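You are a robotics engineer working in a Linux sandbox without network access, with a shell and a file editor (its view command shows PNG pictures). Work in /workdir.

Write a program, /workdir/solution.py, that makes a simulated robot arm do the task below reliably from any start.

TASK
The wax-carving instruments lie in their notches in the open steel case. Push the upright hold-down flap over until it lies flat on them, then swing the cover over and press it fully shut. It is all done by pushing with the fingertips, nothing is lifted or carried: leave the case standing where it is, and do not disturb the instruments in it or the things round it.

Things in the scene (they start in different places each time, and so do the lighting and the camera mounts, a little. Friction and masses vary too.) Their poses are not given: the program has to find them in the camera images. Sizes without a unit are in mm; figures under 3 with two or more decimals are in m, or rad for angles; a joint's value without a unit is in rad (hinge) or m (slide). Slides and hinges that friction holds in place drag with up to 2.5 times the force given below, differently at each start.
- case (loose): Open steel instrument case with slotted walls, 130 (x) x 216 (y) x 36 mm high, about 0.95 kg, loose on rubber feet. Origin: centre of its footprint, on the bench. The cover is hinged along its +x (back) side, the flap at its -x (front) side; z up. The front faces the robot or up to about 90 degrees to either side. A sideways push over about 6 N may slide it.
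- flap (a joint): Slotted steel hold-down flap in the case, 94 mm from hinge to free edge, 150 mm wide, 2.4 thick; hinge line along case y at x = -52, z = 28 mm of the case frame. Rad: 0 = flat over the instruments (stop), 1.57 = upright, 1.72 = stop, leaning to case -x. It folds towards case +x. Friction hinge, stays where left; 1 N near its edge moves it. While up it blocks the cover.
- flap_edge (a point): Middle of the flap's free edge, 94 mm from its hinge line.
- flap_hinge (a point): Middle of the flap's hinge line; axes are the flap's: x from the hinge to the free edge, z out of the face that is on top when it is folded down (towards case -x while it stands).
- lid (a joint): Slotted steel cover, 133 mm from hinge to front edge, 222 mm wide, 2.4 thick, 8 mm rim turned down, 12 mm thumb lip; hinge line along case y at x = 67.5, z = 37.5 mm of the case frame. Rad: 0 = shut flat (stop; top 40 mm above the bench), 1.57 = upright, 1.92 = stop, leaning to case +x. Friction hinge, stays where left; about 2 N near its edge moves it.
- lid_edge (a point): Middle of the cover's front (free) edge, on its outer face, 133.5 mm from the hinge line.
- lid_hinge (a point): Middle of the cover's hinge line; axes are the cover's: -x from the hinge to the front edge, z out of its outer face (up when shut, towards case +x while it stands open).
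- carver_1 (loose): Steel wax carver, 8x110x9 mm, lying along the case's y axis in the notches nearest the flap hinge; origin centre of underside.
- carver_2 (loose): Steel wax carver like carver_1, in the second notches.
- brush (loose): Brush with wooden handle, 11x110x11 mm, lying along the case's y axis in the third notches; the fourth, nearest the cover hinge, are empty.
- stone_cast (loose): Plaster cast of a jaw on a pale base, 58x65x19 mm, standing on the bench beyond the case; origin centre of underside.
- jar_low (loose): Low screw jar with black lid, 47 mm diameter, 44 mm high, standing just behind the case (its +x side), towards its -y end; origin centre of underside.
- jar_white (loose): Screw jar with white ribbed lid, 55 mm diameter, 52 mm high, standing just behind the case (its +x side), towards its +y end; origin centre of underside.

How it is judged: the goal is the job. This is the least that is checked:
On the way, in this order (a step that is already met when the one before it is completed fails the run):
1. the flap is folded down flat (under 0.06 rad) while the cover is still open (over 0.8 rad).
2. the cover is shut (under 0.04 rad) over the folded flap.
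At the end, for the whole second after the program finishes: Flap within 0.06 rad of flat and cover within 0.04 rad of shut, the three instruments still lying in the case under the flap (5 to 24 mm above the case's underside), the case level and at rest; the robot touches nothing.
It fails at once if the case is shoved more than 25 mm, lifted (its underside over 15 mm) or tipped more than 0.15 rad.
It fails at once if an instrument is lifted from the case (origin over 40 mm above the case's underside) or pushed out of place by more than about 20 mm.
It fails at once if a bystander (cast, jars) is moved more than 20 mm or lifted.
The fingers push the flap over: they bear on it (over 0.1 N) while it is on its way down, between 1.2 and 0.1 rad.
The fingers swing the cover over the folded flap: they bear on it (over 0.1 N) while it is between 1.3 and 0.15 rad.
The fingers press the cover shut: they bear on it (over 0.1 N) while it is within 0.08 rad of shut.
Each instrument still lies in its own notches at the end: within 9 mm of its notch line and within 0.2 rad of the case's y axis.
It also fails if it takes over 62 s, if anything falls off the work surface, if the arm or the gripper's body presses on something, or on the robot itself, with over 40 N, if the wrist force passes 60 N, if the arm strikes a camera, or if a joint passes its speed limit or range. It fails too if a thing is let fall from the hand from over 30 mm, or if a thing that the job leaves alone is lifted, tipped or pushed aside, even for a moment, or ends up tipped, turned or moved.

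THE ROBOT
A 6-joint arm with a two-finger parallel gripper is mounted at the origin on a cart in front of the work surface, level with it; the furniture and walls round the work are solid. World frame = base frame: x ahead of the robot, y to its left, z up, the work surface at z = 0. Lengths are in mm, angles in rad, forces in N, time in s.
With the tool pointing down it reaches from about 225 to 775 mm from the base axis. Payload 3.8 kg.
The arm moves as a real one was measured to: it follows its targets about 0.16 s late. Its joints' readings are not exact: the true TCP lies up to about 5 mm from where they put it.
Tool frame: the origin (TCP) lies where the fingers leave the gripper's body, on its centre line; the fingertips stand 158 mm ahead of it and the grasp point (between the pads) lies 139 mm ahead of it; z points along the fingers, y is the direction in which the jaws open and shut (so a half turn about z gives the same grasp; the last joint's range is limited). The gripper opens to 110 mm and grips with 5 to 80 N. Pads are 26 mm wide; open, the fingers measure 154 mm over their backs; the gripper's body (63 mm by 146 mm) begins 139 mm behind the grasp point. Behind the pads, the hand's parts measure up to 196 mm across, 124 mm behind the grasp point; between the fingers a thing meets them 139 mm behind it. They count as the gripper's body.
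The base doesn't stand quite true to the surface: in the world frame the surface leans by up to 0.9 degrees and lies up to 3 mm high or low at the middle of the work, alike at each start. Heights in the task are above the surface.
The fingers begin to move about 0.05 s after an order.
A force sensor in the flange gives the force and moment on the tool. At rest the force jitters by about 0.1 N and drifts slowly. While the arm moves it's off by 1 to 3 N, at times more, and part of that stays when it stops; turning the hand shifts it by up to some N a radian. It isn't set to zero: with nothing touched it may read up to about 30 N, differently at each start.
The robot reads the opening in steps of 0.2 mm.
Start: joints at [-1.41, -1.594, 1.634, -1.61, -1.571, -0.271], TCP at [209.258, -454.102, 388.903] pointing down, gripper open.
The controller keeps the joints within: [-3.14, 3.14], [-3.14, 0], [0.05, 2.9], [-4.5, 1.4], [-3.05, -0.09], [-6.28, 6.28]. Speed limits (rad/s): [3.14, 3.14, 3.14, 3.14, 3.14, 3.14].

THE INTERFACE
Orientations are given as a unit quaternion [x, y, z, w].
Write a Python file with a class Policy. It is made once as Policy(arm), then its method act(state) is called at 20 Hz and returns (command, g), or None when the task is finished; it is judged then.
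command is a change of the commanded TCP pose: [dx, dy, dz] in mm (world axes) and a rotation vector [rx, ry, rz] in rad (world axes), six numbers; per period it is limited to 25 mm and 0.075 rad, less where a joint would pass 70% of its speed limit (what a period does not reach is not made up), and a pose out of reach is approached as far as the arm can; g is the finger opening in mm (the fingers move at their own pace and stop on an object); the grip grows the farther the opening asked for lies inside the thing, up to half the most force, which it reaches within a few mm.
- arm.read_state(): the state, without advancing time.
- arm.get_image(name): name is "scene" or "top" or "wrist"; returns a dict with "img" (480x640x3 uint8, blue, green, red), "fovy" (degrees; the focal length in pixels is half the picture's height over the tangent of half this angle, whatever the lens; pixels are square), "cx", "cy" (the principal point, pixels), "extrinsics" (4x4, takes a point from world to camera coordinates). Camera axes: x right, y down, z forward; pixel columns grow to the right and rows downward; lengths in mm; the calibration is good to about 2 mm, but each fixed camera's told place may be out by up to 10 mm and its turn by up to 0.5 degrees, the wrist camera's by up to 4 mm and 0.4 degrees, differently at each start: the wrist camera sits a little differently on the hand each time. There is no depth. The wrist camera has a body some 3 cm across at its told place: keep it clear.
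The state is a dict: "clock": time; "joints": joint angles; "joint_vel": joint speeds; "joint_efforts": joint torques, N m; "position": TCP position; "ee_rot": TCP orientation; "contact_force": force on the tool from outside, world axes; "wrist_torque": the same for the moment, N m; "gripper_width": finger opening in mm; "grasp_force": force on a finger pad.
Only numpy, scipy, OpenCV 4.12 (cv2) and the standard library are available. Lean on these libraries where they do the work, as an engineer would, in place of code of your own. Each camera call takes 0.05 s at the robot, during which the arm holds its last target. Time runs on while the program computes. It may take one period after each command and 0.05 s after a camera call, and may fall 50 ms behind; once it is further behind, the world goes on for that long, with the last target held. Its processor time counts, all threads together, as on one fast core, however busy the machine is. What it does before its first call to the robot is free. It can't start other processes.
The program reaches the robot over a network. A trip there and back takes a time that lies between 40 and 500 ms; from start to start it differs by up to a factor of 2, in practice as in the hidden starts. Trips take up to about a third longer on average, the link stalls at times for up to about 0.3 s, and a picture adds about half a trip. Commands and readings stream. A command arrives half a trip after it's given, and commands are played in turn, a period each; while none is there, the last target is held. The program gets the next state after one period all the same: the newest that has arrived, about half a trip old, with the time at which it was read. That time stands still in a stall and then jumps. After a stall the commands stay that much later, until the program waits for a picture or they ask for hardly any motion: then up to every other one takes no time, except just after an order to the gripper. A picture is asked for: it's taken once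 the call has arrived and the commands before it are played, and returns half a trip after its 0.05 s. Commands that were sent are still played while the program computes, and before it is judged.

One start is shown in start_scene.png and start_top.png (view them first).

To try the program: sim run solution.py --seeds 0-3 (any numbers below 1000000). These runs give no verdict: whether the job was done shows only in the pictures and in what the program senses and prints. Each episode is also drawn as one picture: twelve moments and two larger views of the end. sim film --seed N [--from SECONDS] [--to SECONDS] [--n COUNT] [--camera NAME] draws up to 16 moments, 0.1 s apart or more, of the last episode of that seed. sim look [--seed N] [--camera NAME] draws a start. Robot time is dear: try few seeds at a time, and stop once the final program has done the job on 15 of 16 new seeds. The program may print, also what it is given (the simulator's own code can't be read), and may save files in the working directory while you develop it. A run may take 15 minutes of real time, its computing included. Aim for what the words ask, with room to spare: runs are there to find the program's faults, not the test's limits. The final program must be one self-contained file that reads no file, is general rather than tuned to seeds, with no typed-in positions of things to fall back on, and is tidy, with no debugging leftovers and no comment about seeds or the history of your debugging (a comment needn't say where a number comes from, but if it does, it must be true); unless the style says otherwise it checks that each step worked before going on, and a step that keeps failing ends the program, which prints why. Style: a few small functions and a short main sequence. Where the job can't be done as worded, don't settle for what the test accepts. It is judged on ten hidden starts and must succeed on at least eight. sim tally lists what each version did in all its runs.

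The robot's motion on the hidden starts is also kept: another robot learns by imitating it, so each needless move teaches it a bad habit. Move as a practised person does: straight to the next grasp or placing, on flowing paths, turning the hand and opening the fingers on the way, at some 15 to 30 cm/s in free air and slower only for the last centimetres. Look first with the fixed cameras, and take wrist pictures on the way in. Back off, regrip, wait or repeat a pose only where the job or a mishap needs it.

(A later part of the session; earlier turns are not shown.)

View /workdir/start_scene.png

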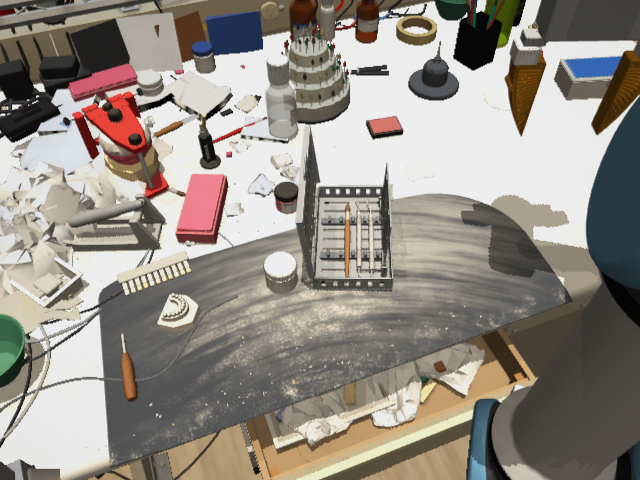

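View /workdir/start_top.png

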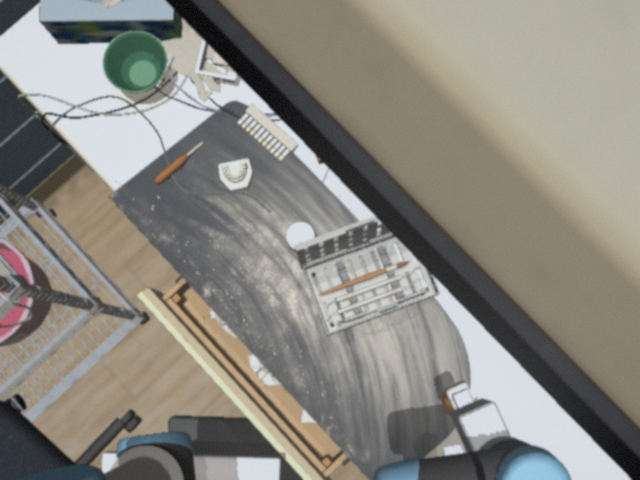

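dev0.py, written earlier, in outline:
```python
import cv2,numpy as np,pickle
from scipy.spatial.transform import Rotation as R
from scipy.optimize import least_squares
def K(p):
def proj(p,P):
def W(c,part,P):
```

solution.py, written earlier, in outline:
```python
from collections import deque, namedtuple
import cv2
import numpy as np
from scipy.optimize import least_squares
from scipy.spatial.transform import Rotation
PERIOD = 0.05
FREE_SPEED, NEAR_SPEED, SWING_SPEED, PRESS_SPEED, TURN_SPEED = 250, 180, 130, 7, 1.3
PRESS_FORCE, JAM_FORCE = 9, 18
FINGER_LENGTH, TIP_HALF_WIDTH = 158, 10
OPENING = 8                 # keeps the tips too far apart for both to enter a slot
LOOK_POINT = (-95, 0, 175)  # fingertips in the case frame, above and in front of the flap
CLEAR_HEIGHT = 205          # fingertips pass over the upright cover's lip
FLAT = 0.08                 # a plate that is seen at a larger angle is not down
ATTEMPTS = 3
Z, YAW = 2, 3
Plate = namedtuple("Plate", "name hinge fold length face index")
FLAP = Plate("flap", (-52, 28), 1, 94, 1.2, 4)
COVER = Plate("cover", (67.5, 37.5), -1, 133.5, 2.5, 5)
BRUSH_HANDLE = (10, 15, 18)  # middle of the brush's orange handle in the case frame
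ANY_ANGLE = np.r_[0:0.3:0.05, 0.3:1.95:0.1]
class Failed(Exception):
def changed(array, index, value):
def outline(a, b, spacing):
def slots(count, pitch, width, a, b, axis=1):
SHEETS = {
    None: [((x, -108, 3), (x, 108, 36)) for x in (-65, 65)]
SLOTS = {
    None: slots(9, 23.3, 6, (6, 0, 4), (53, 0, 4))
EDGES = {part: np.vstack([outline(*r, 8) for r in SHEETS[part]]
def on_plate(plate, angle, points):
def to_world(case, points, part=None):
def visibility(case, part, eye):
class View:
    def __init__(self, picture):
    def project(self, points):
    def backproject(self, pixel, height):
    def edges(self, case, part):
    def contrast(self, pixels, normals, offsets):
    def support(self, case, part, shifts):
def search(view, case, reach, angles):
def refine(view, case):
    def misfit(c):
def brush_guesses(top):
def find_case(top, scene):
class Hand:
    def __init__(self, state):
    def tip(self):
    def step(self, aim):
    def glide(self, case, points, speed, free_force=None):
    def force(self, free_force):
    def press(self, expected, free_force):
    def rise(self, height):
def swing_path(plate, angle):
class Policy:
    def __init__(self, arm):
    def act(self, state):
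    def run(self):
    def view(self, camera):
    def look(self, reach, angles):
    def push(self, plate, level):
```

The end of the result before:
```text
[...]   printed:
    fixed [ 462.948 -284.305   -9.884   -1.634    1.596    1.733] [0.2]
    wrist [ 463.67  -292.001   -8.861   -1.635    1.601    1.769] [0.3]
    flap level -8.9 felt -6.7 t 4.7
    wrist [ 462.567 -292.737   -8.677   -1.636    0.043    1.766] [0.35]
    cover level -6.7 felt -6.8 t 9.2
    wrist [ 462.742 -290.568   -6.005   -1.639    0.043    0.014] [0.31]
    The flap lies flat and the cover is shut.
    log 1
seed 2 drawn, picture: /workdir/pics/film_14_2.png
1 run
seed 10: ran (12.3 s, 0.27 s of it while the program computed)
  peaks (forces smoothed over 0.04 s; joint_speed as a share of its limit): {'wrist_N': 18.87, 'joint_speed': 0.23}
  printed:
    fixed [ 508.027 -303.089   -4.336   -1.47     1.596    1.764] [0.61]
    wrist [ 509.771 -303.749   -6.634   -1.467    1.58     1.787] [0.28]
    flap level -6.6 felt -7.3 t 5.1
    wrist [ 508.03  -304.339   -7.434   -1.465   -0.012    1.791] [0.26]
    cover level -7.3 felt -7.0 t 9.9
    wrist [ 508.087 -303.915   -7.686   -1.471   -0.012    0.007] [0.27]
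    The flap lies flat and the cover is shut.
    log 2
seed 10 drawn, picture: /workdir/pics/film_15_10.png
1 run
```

```bash
cd /workdir; cat > t3.py <<'E'
import pickle,time,sys,glob
import solution as S
from solution import *
from dev0 import K
np.set_printoptions(precision=2,suppress=True,linewidth=160,legacy='1.25')
def draw(v,c,w=210,s=1.5):
    im=cv2.resize(v.image,None,fx=s,fy=s,interpolation=cv2.INTER_CUBIC)
    for part,col in zip(EDGES,((0,255,0),(0,0,255),(255,0,0))):
        for a,b in SHEETS[part]:
            a,b=np.array(a,float),np.array(b,float);u,w_=np.diag(b-a)[a!=b]
            cv2.polylines(im,[(v.project(to_world(c,[a,a+u,b,a+w_],part))*s).round().astype(np.int32)],True,col,1)
    m=v.project(c[:3]+(0,0,60))*s
    return cv2.getRectSubPix(im,(int(w*s),int(w*s)),tuple(map(float,m)))
ref=pickle.load(open('data/g0.pkl','rb'));sift=cv2.SIFT_create(contrastThreshold=0.015)
def calib(n,img):
    r=ref[n];k0,d0=sift.detectAndCompute(r['img'],None);k1,d1=sift.detectAndCompute(img,None)
    m=[a for a,b in cv2.BFMatcher().knnMatch(d0,d1,k=2) if a.distance<.75*b.distance]
    v=View(r);P=np.array([v.backproject(k0[a.queryIdx].pt,0) for a in m]);u=np.array([k1[a.trainIdx].pt for a in m])
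    E=r['extrinsics']
    def ext(x):
        T=np.eye(4);T[:3,:3]=Rotation.from_rotvec(x[:3]/1000).as_matrix();T[:3,3]=x[3:];return T@E
    def f(x):
        T=ext(x);q=(P@T[:3,:3].T+T[:3,3])@K(r).T;return np.r_[(q[:,:2]/q[:,2:]-u).ravel(),x/60]
    x=least_squares(f,np.zeros(6),loss='soft_l1').x;x=least_squares(f,x,loss='cauchy',f_scale=.7).x
    return dict(r,img=img,extrinsics=ext(x))
import os
if not os.path.exists('looks/all.pkl'):
    pickle.dump({s:{n:calib(n,cv2.imread(f'looks/{n}_{s}.png')) for n in('top','scene')} for s in range(100,160)},open('looks/all.pkl','wb'))
A=pickle.load(open('looks/all.pkl','rb'))
sc=[];_s=S.search
def srch(*a):
    r=_s(*a);sc.append((a[2],round(float(r[1]),2)));return r
S.search=srch
out=[]
for s,d in A.items():
    sc.clear();top,scene=View(d['top']),View(d['scene'])
    try: c=find_case(top,scene);im=draw(scene,c)
    except Failed as e: c=e;im=np.zeros((315,315,3),'u1')
    print(s,c,sorted([b for a,b in sc if a==18])[::-1][:3],[b for a,b in sc if a==24]);cv2.putText(im,str(s),(3,15),0,.6,(0,0,255),2);out.append(im)
for k in (0,1): cv2.imwrite(f'm{k}.png',np.vstack([np.hstack(out[k*30+r*6:k*30+r*6+6]) for r in range(5)]))
E
OMP_NUM_THREADS=1 python3 t3.py
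```

View /workdir/m0.png

View /workdir/m1.png

```text
100 [ 493.73 -263.95   -5.47   -1.78    1.63    1.7 ] [0.12, 0.1, 0.06] [0.7, 0.26]
101 [ 499.08 -290.95   -2.15   -0.19    1.51    1.64] [0.23, 0.06] [0.66]
102 [ 451.46 -262.7    -3.2    -1.05    1.59    1.66] [0.12, 0.08, 0.04] [0.75, 0.04]
103 [ 461.37 -306.38   -5.27    0.59    1.55    1.65] [0.16, 0.07, 0.03] [0.33]
104 [ 493.36 -249.81   -3.16   -1.54    1.42    1.69] [0.15, 0.12] [0.64, 0.23]
105 [ 480.42 -214.01   -1.25   -0.44    1.57    1.64] [0.16] [0.78]
106 [ 501.28 -329.75   -2.76   -0.56    1.54    1.74] [0.16, 0.04] [0.48]
107 [ 482.67 -276.83   -2.8     0.23    1.54    1.65] [0.13] [0.29]
108 [ 492.88 -256.08   -0.78   -0.89    1.39    1.7 ] [0.17, 0.08] [0.67]
109 [ 475.02 -232.55   -2.93   -0.95    1.63    1.58] [0.16, 0.13] [0.83, 0.06]
110 [ 498.83 -273.87   -4.63   -0.45    1.57    1.78] [0.22, 0.05, 0.04] [0.62]
111 [ 450.72 -311.89    0.73    0.      1.42    1.77] [0.1, 0.06, 0.05] [0.45, 0.0]
112 [ 450.14 -232.34   -4.03   -1.85    1.49    1.8 ] [0.12, 0.09, 0.05] [0.58, 0.22]
113 [ 446.51 -315.5    -2.65   -0.13    1.41    1.68] [0.15, 0.06] [0.55]
114 [ 485.66 -315.08   -1.12    0.14    1.38    1.77] [0.18] [0.43]
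115 [ 485.6  -260.92   -2.65    0.48    1.48    1.73] [0.18, 0.03] [0.3]
116 [ 452.11 -224.85   -3.07    0.85    1.6     1.59] [0.13, 0.07, 0.07] [0.3, 0.18]
117 [ 515.81 -292.89   -1.11   -0.87    1.36    1.73] [0.05] [0.4]
118 [ 498.37 -221.25   -3.33   -1.28    1.52    1.63] [0.1, 0.04] [0.75]
119 [ 500.44 -246.58   -3.41   -1.49    1.46    1.67] [0.14, 0.13, 0.04] [0.7, 0.25]
120 [ 492.63 -324.93   -1.78   -0.      1.43    1.65] [0.16, 0.06] [0.5]
121 [ 479.78 -298.7    -3.06   -0.23    1.6     1.73] [0.16, 0.04] [0.44]
122 [ 493.12 -313.41   -4.71   -1.29    1.57    1.74] [0.2, 0.13, 0.05] [0.84, 0.07]
123 [ 484.65 -328.9    -3.93   -1.37    1.39    1.64] [0.11, 0.05, 0.04] [0.56]
124 [ 489.1  -239.65   -3.4     0.27    1.5     1.79] [0.19, 0.06, 0.05] [0.36]
125 [ 494.35 -275.22   -4.22   -1.38    1.45    1.74] [0.09, 0.05] [0.84, 0.05]
126 [ 443.42 -220.17   -3.96    0.93    1.63    1.65] [0.1, 0.08] [0.3, 0.19]
127 [ 446.55 -305.11   -1.27    0.73    1.65    1.57] [0.11, 0.09, 0.06] [0.21, 0.15]
128 [ 480.9  -275.79   -2.57   -0.74    1.58    1.63] [0.13, 0.09, 0.02] [0.64, 0.08]
129 [ 466.39 -303.93   -3.21    0.69    1.45    1.76] [0.19, 0.09, 0.07] [0.26]
130 [ 469.03 -323.26   -3.25   -0.73    1.67    1.73] [0.22, 0.08, 0.0] [0.7]
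131 [ 482.48 -262.79   -4.6    -1.47    1.56    1.78] [0.2] [0.75]
132 [ 452.73 -237.23   -4.51    0.66    1.56    1.68] [0.11, 0.05] [0.25]
133 [ 501.13 -273.     -3.57   -0.23    1.45    1.66] [0.2, 0.06] [0.56]
134 [ 502.55 -273.89   -3.74    0.36    1.55    1.66] [0.07] [0.29]
135 [ 476.05 -294.55   -1.02    0.95    1.59    1.6 ] [0.11, 0.05, 0.03] [0.18]
136 [ 449.34 -323.1    -2.89   -0.83    1.63    1.58] [0.16, 0.1] [0.76, 0.08]
137 [ 493.66 -301.41   -2.68   -0.09    1.44    1.72] [0.18, 0.07] [0.6]
138 [ 477.48 -238.81   -4.45    0.82    1.52    1.75] [0.16, 0.06, 0.05] [0.32]
139 [ 467.8  -264.88   -3.32   -1.69    1.59    1.66] [0.09, 0.08, 0.03] [0.25, 0.82]
140 [ 481.8  -257.54   -1.49   -1.26    1.51    1.65] [0.11, 0.03, 0.02] [0.61]
141 [ 486.41 -213.48   -2.41   -1.38    1.67    1.66] [0.08] [0.5]
142 [ 443.82 -318.89   -5.      0.88    1.46    1.61] [0.13, 0.08, 0.03] [0.37, 0.22]
143 [ 467.53 -216.27   -2.91   -0.01    1.64    1.61] [0.13, 0.03, 0.0] [0.37]
144 [ 490.03 -326.37   -3.59   -1.63    1.43    1.66] [0.11, 0.1, 0.07] [0.06, 0.67]
145 [ 479.59 -302.33   -4.99   -1.29    1.39    1.71] [0.22, 0.04] [0.88]
146 [ 489.95 -287.4    -3.14   -0.93    1.66    1.6 ] [0.13, 0.04, 0.02] [0.58]
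147 [ 469.94 -289.65   -5.34   -1.32    1.42    1.67] [0.21, 0.06] [0.81]
148 [ 480.8  -267.46   -2.75    0.04    1.63    1.62] [0.11, 0.06, 0.05] [0.36, 0.04]
149 [ 444.48 -300.44    1.39    0.21    1.42    1.76] [0.12, 0.07] [0.26, 0.05]
150 [ 442.12 -220.61   -1.33   -0.94    1.5     1.7 ] [0.11, 0.03] [0.58]
151 [ 471.48 -289.98   -2.06    0.09    1.52    1.76] [0.16, 0.04, 0.02] [0.36]
152 [ 455.92 -303.37   -4.72   -0.34    1.58    1.73] [0.19] [0.58]
153 [ 504.61 -259.55   -3.54    0.58    1.62    1.59] [0.12, 0.04, 0.04] [0.23]
154 [ 477.3  -253.01   -1.89   -1.33    1.36    1.72] [0.17, 0.03, 0.02] [0.66]
155 [ 460.55 -232.92   -0.87   -0.04    1.56    1.73] [0.14, 0.09] [0.48, 0.05]
156 [ 450.76 -333.86   -2.43   -1.69    1.41    1.67] [0.11, 0.11, 0.07] [0.68, 0.21]
157 [ 457.74 -228.51   -0.6    -1.34    1.52    1.65] [0.11, 0.06] [0.53, 0.05]
158 [ 499.16 -238.61    0.68   -0.18    1.46    1.72] [0.19, 0.03] [0.64]
159 [ 488.9  -261.15    0.12   -1.07    1.38    1.69] [0.16, 0.13] [0.85, 0.07]
```

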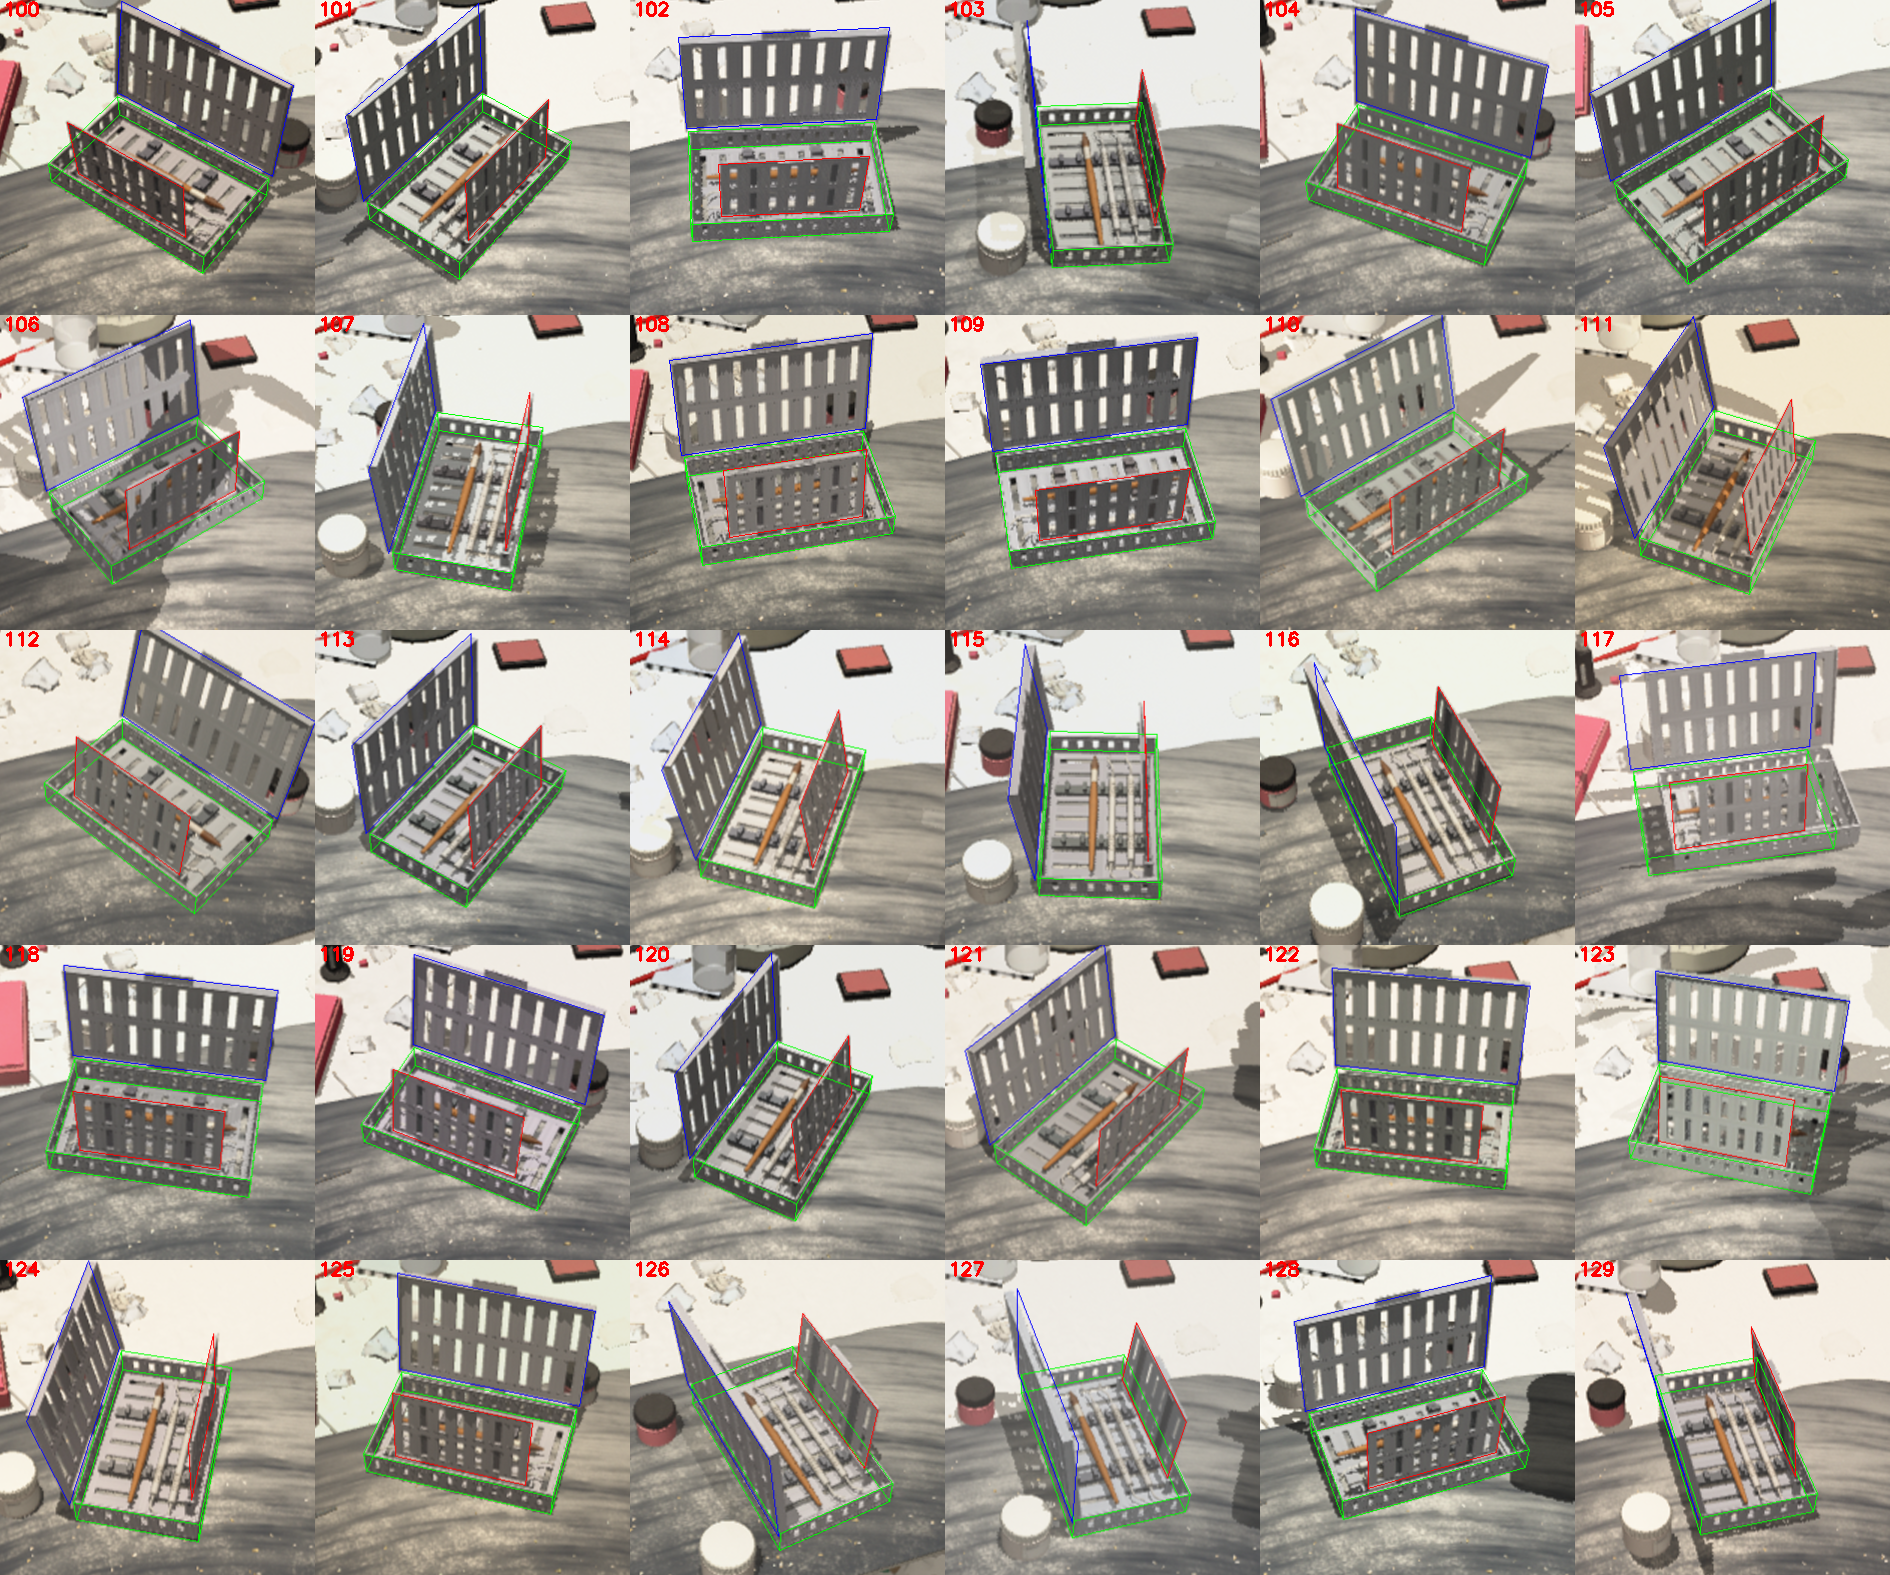

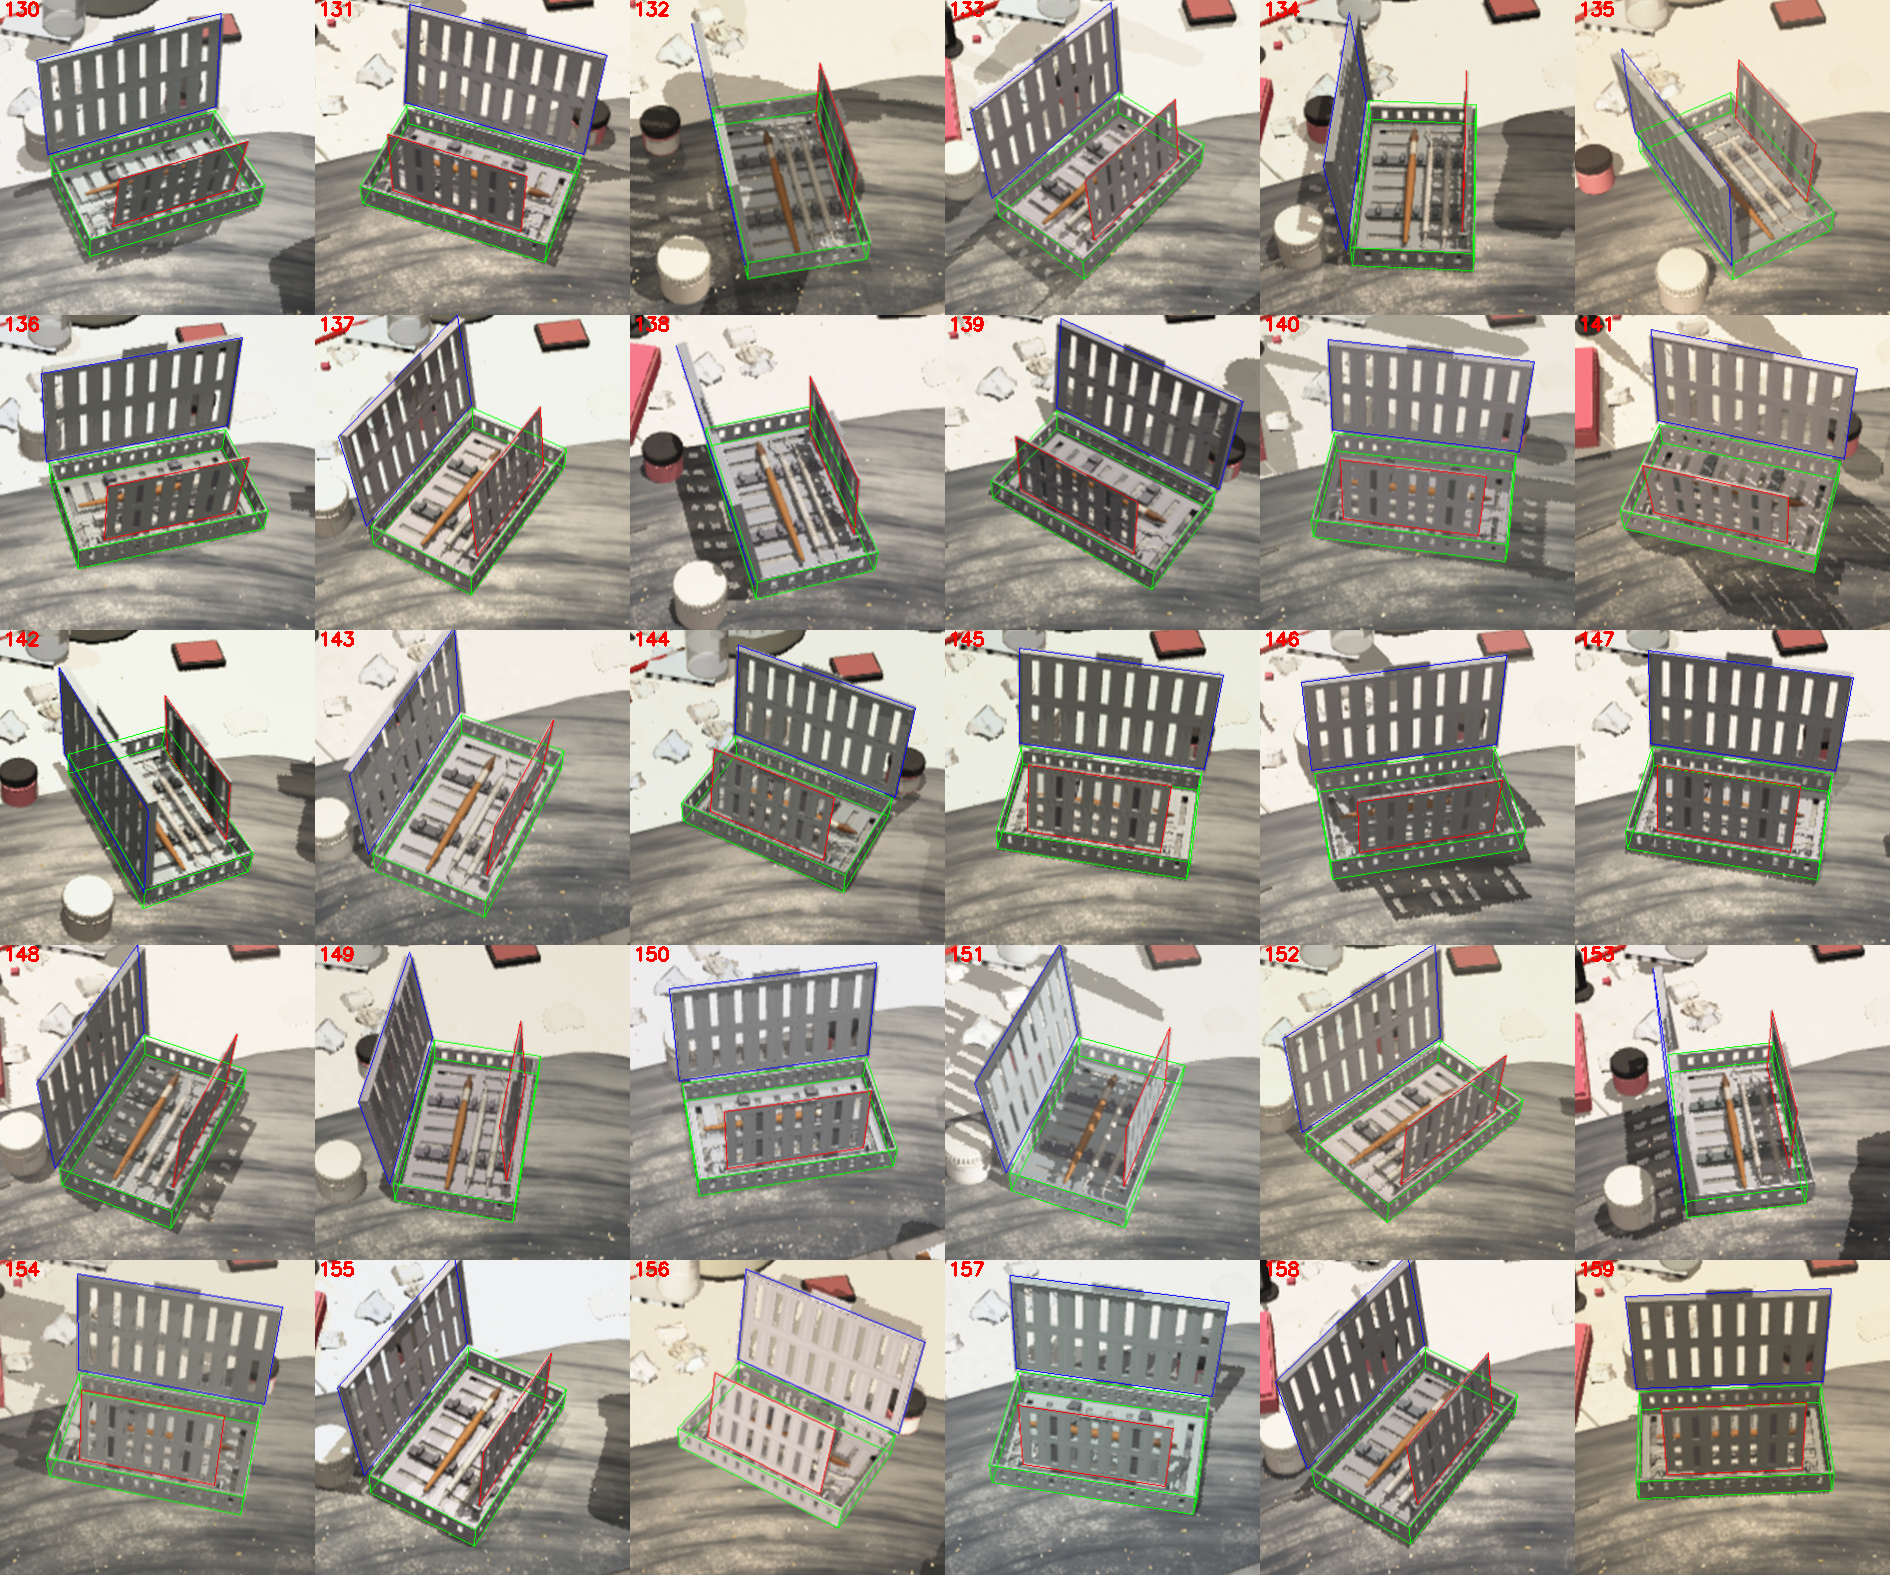

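```bash
cd /workdir; python3 -c "
import cv2,numpy as np
o=[]
for s in (117,134,141,125,144,135):
    im=cv2.imread(f'looks/top_{s}.png');m=cv2.inRange(cv2.cvtColor(im,cv2.COLOR_BGR2HSV),(3,85,50),(20,255,255));b=im.copy();b[m>0]=(255,0,255)
    o.append(cv2.resize(np.vstack([im[150:390,230:470],b[150:390,230:470]]),None,fx=1.35,fy=1.35))
cv2.imwrite('m.png',np.hstack(o))"
```

View /workdir/m.png

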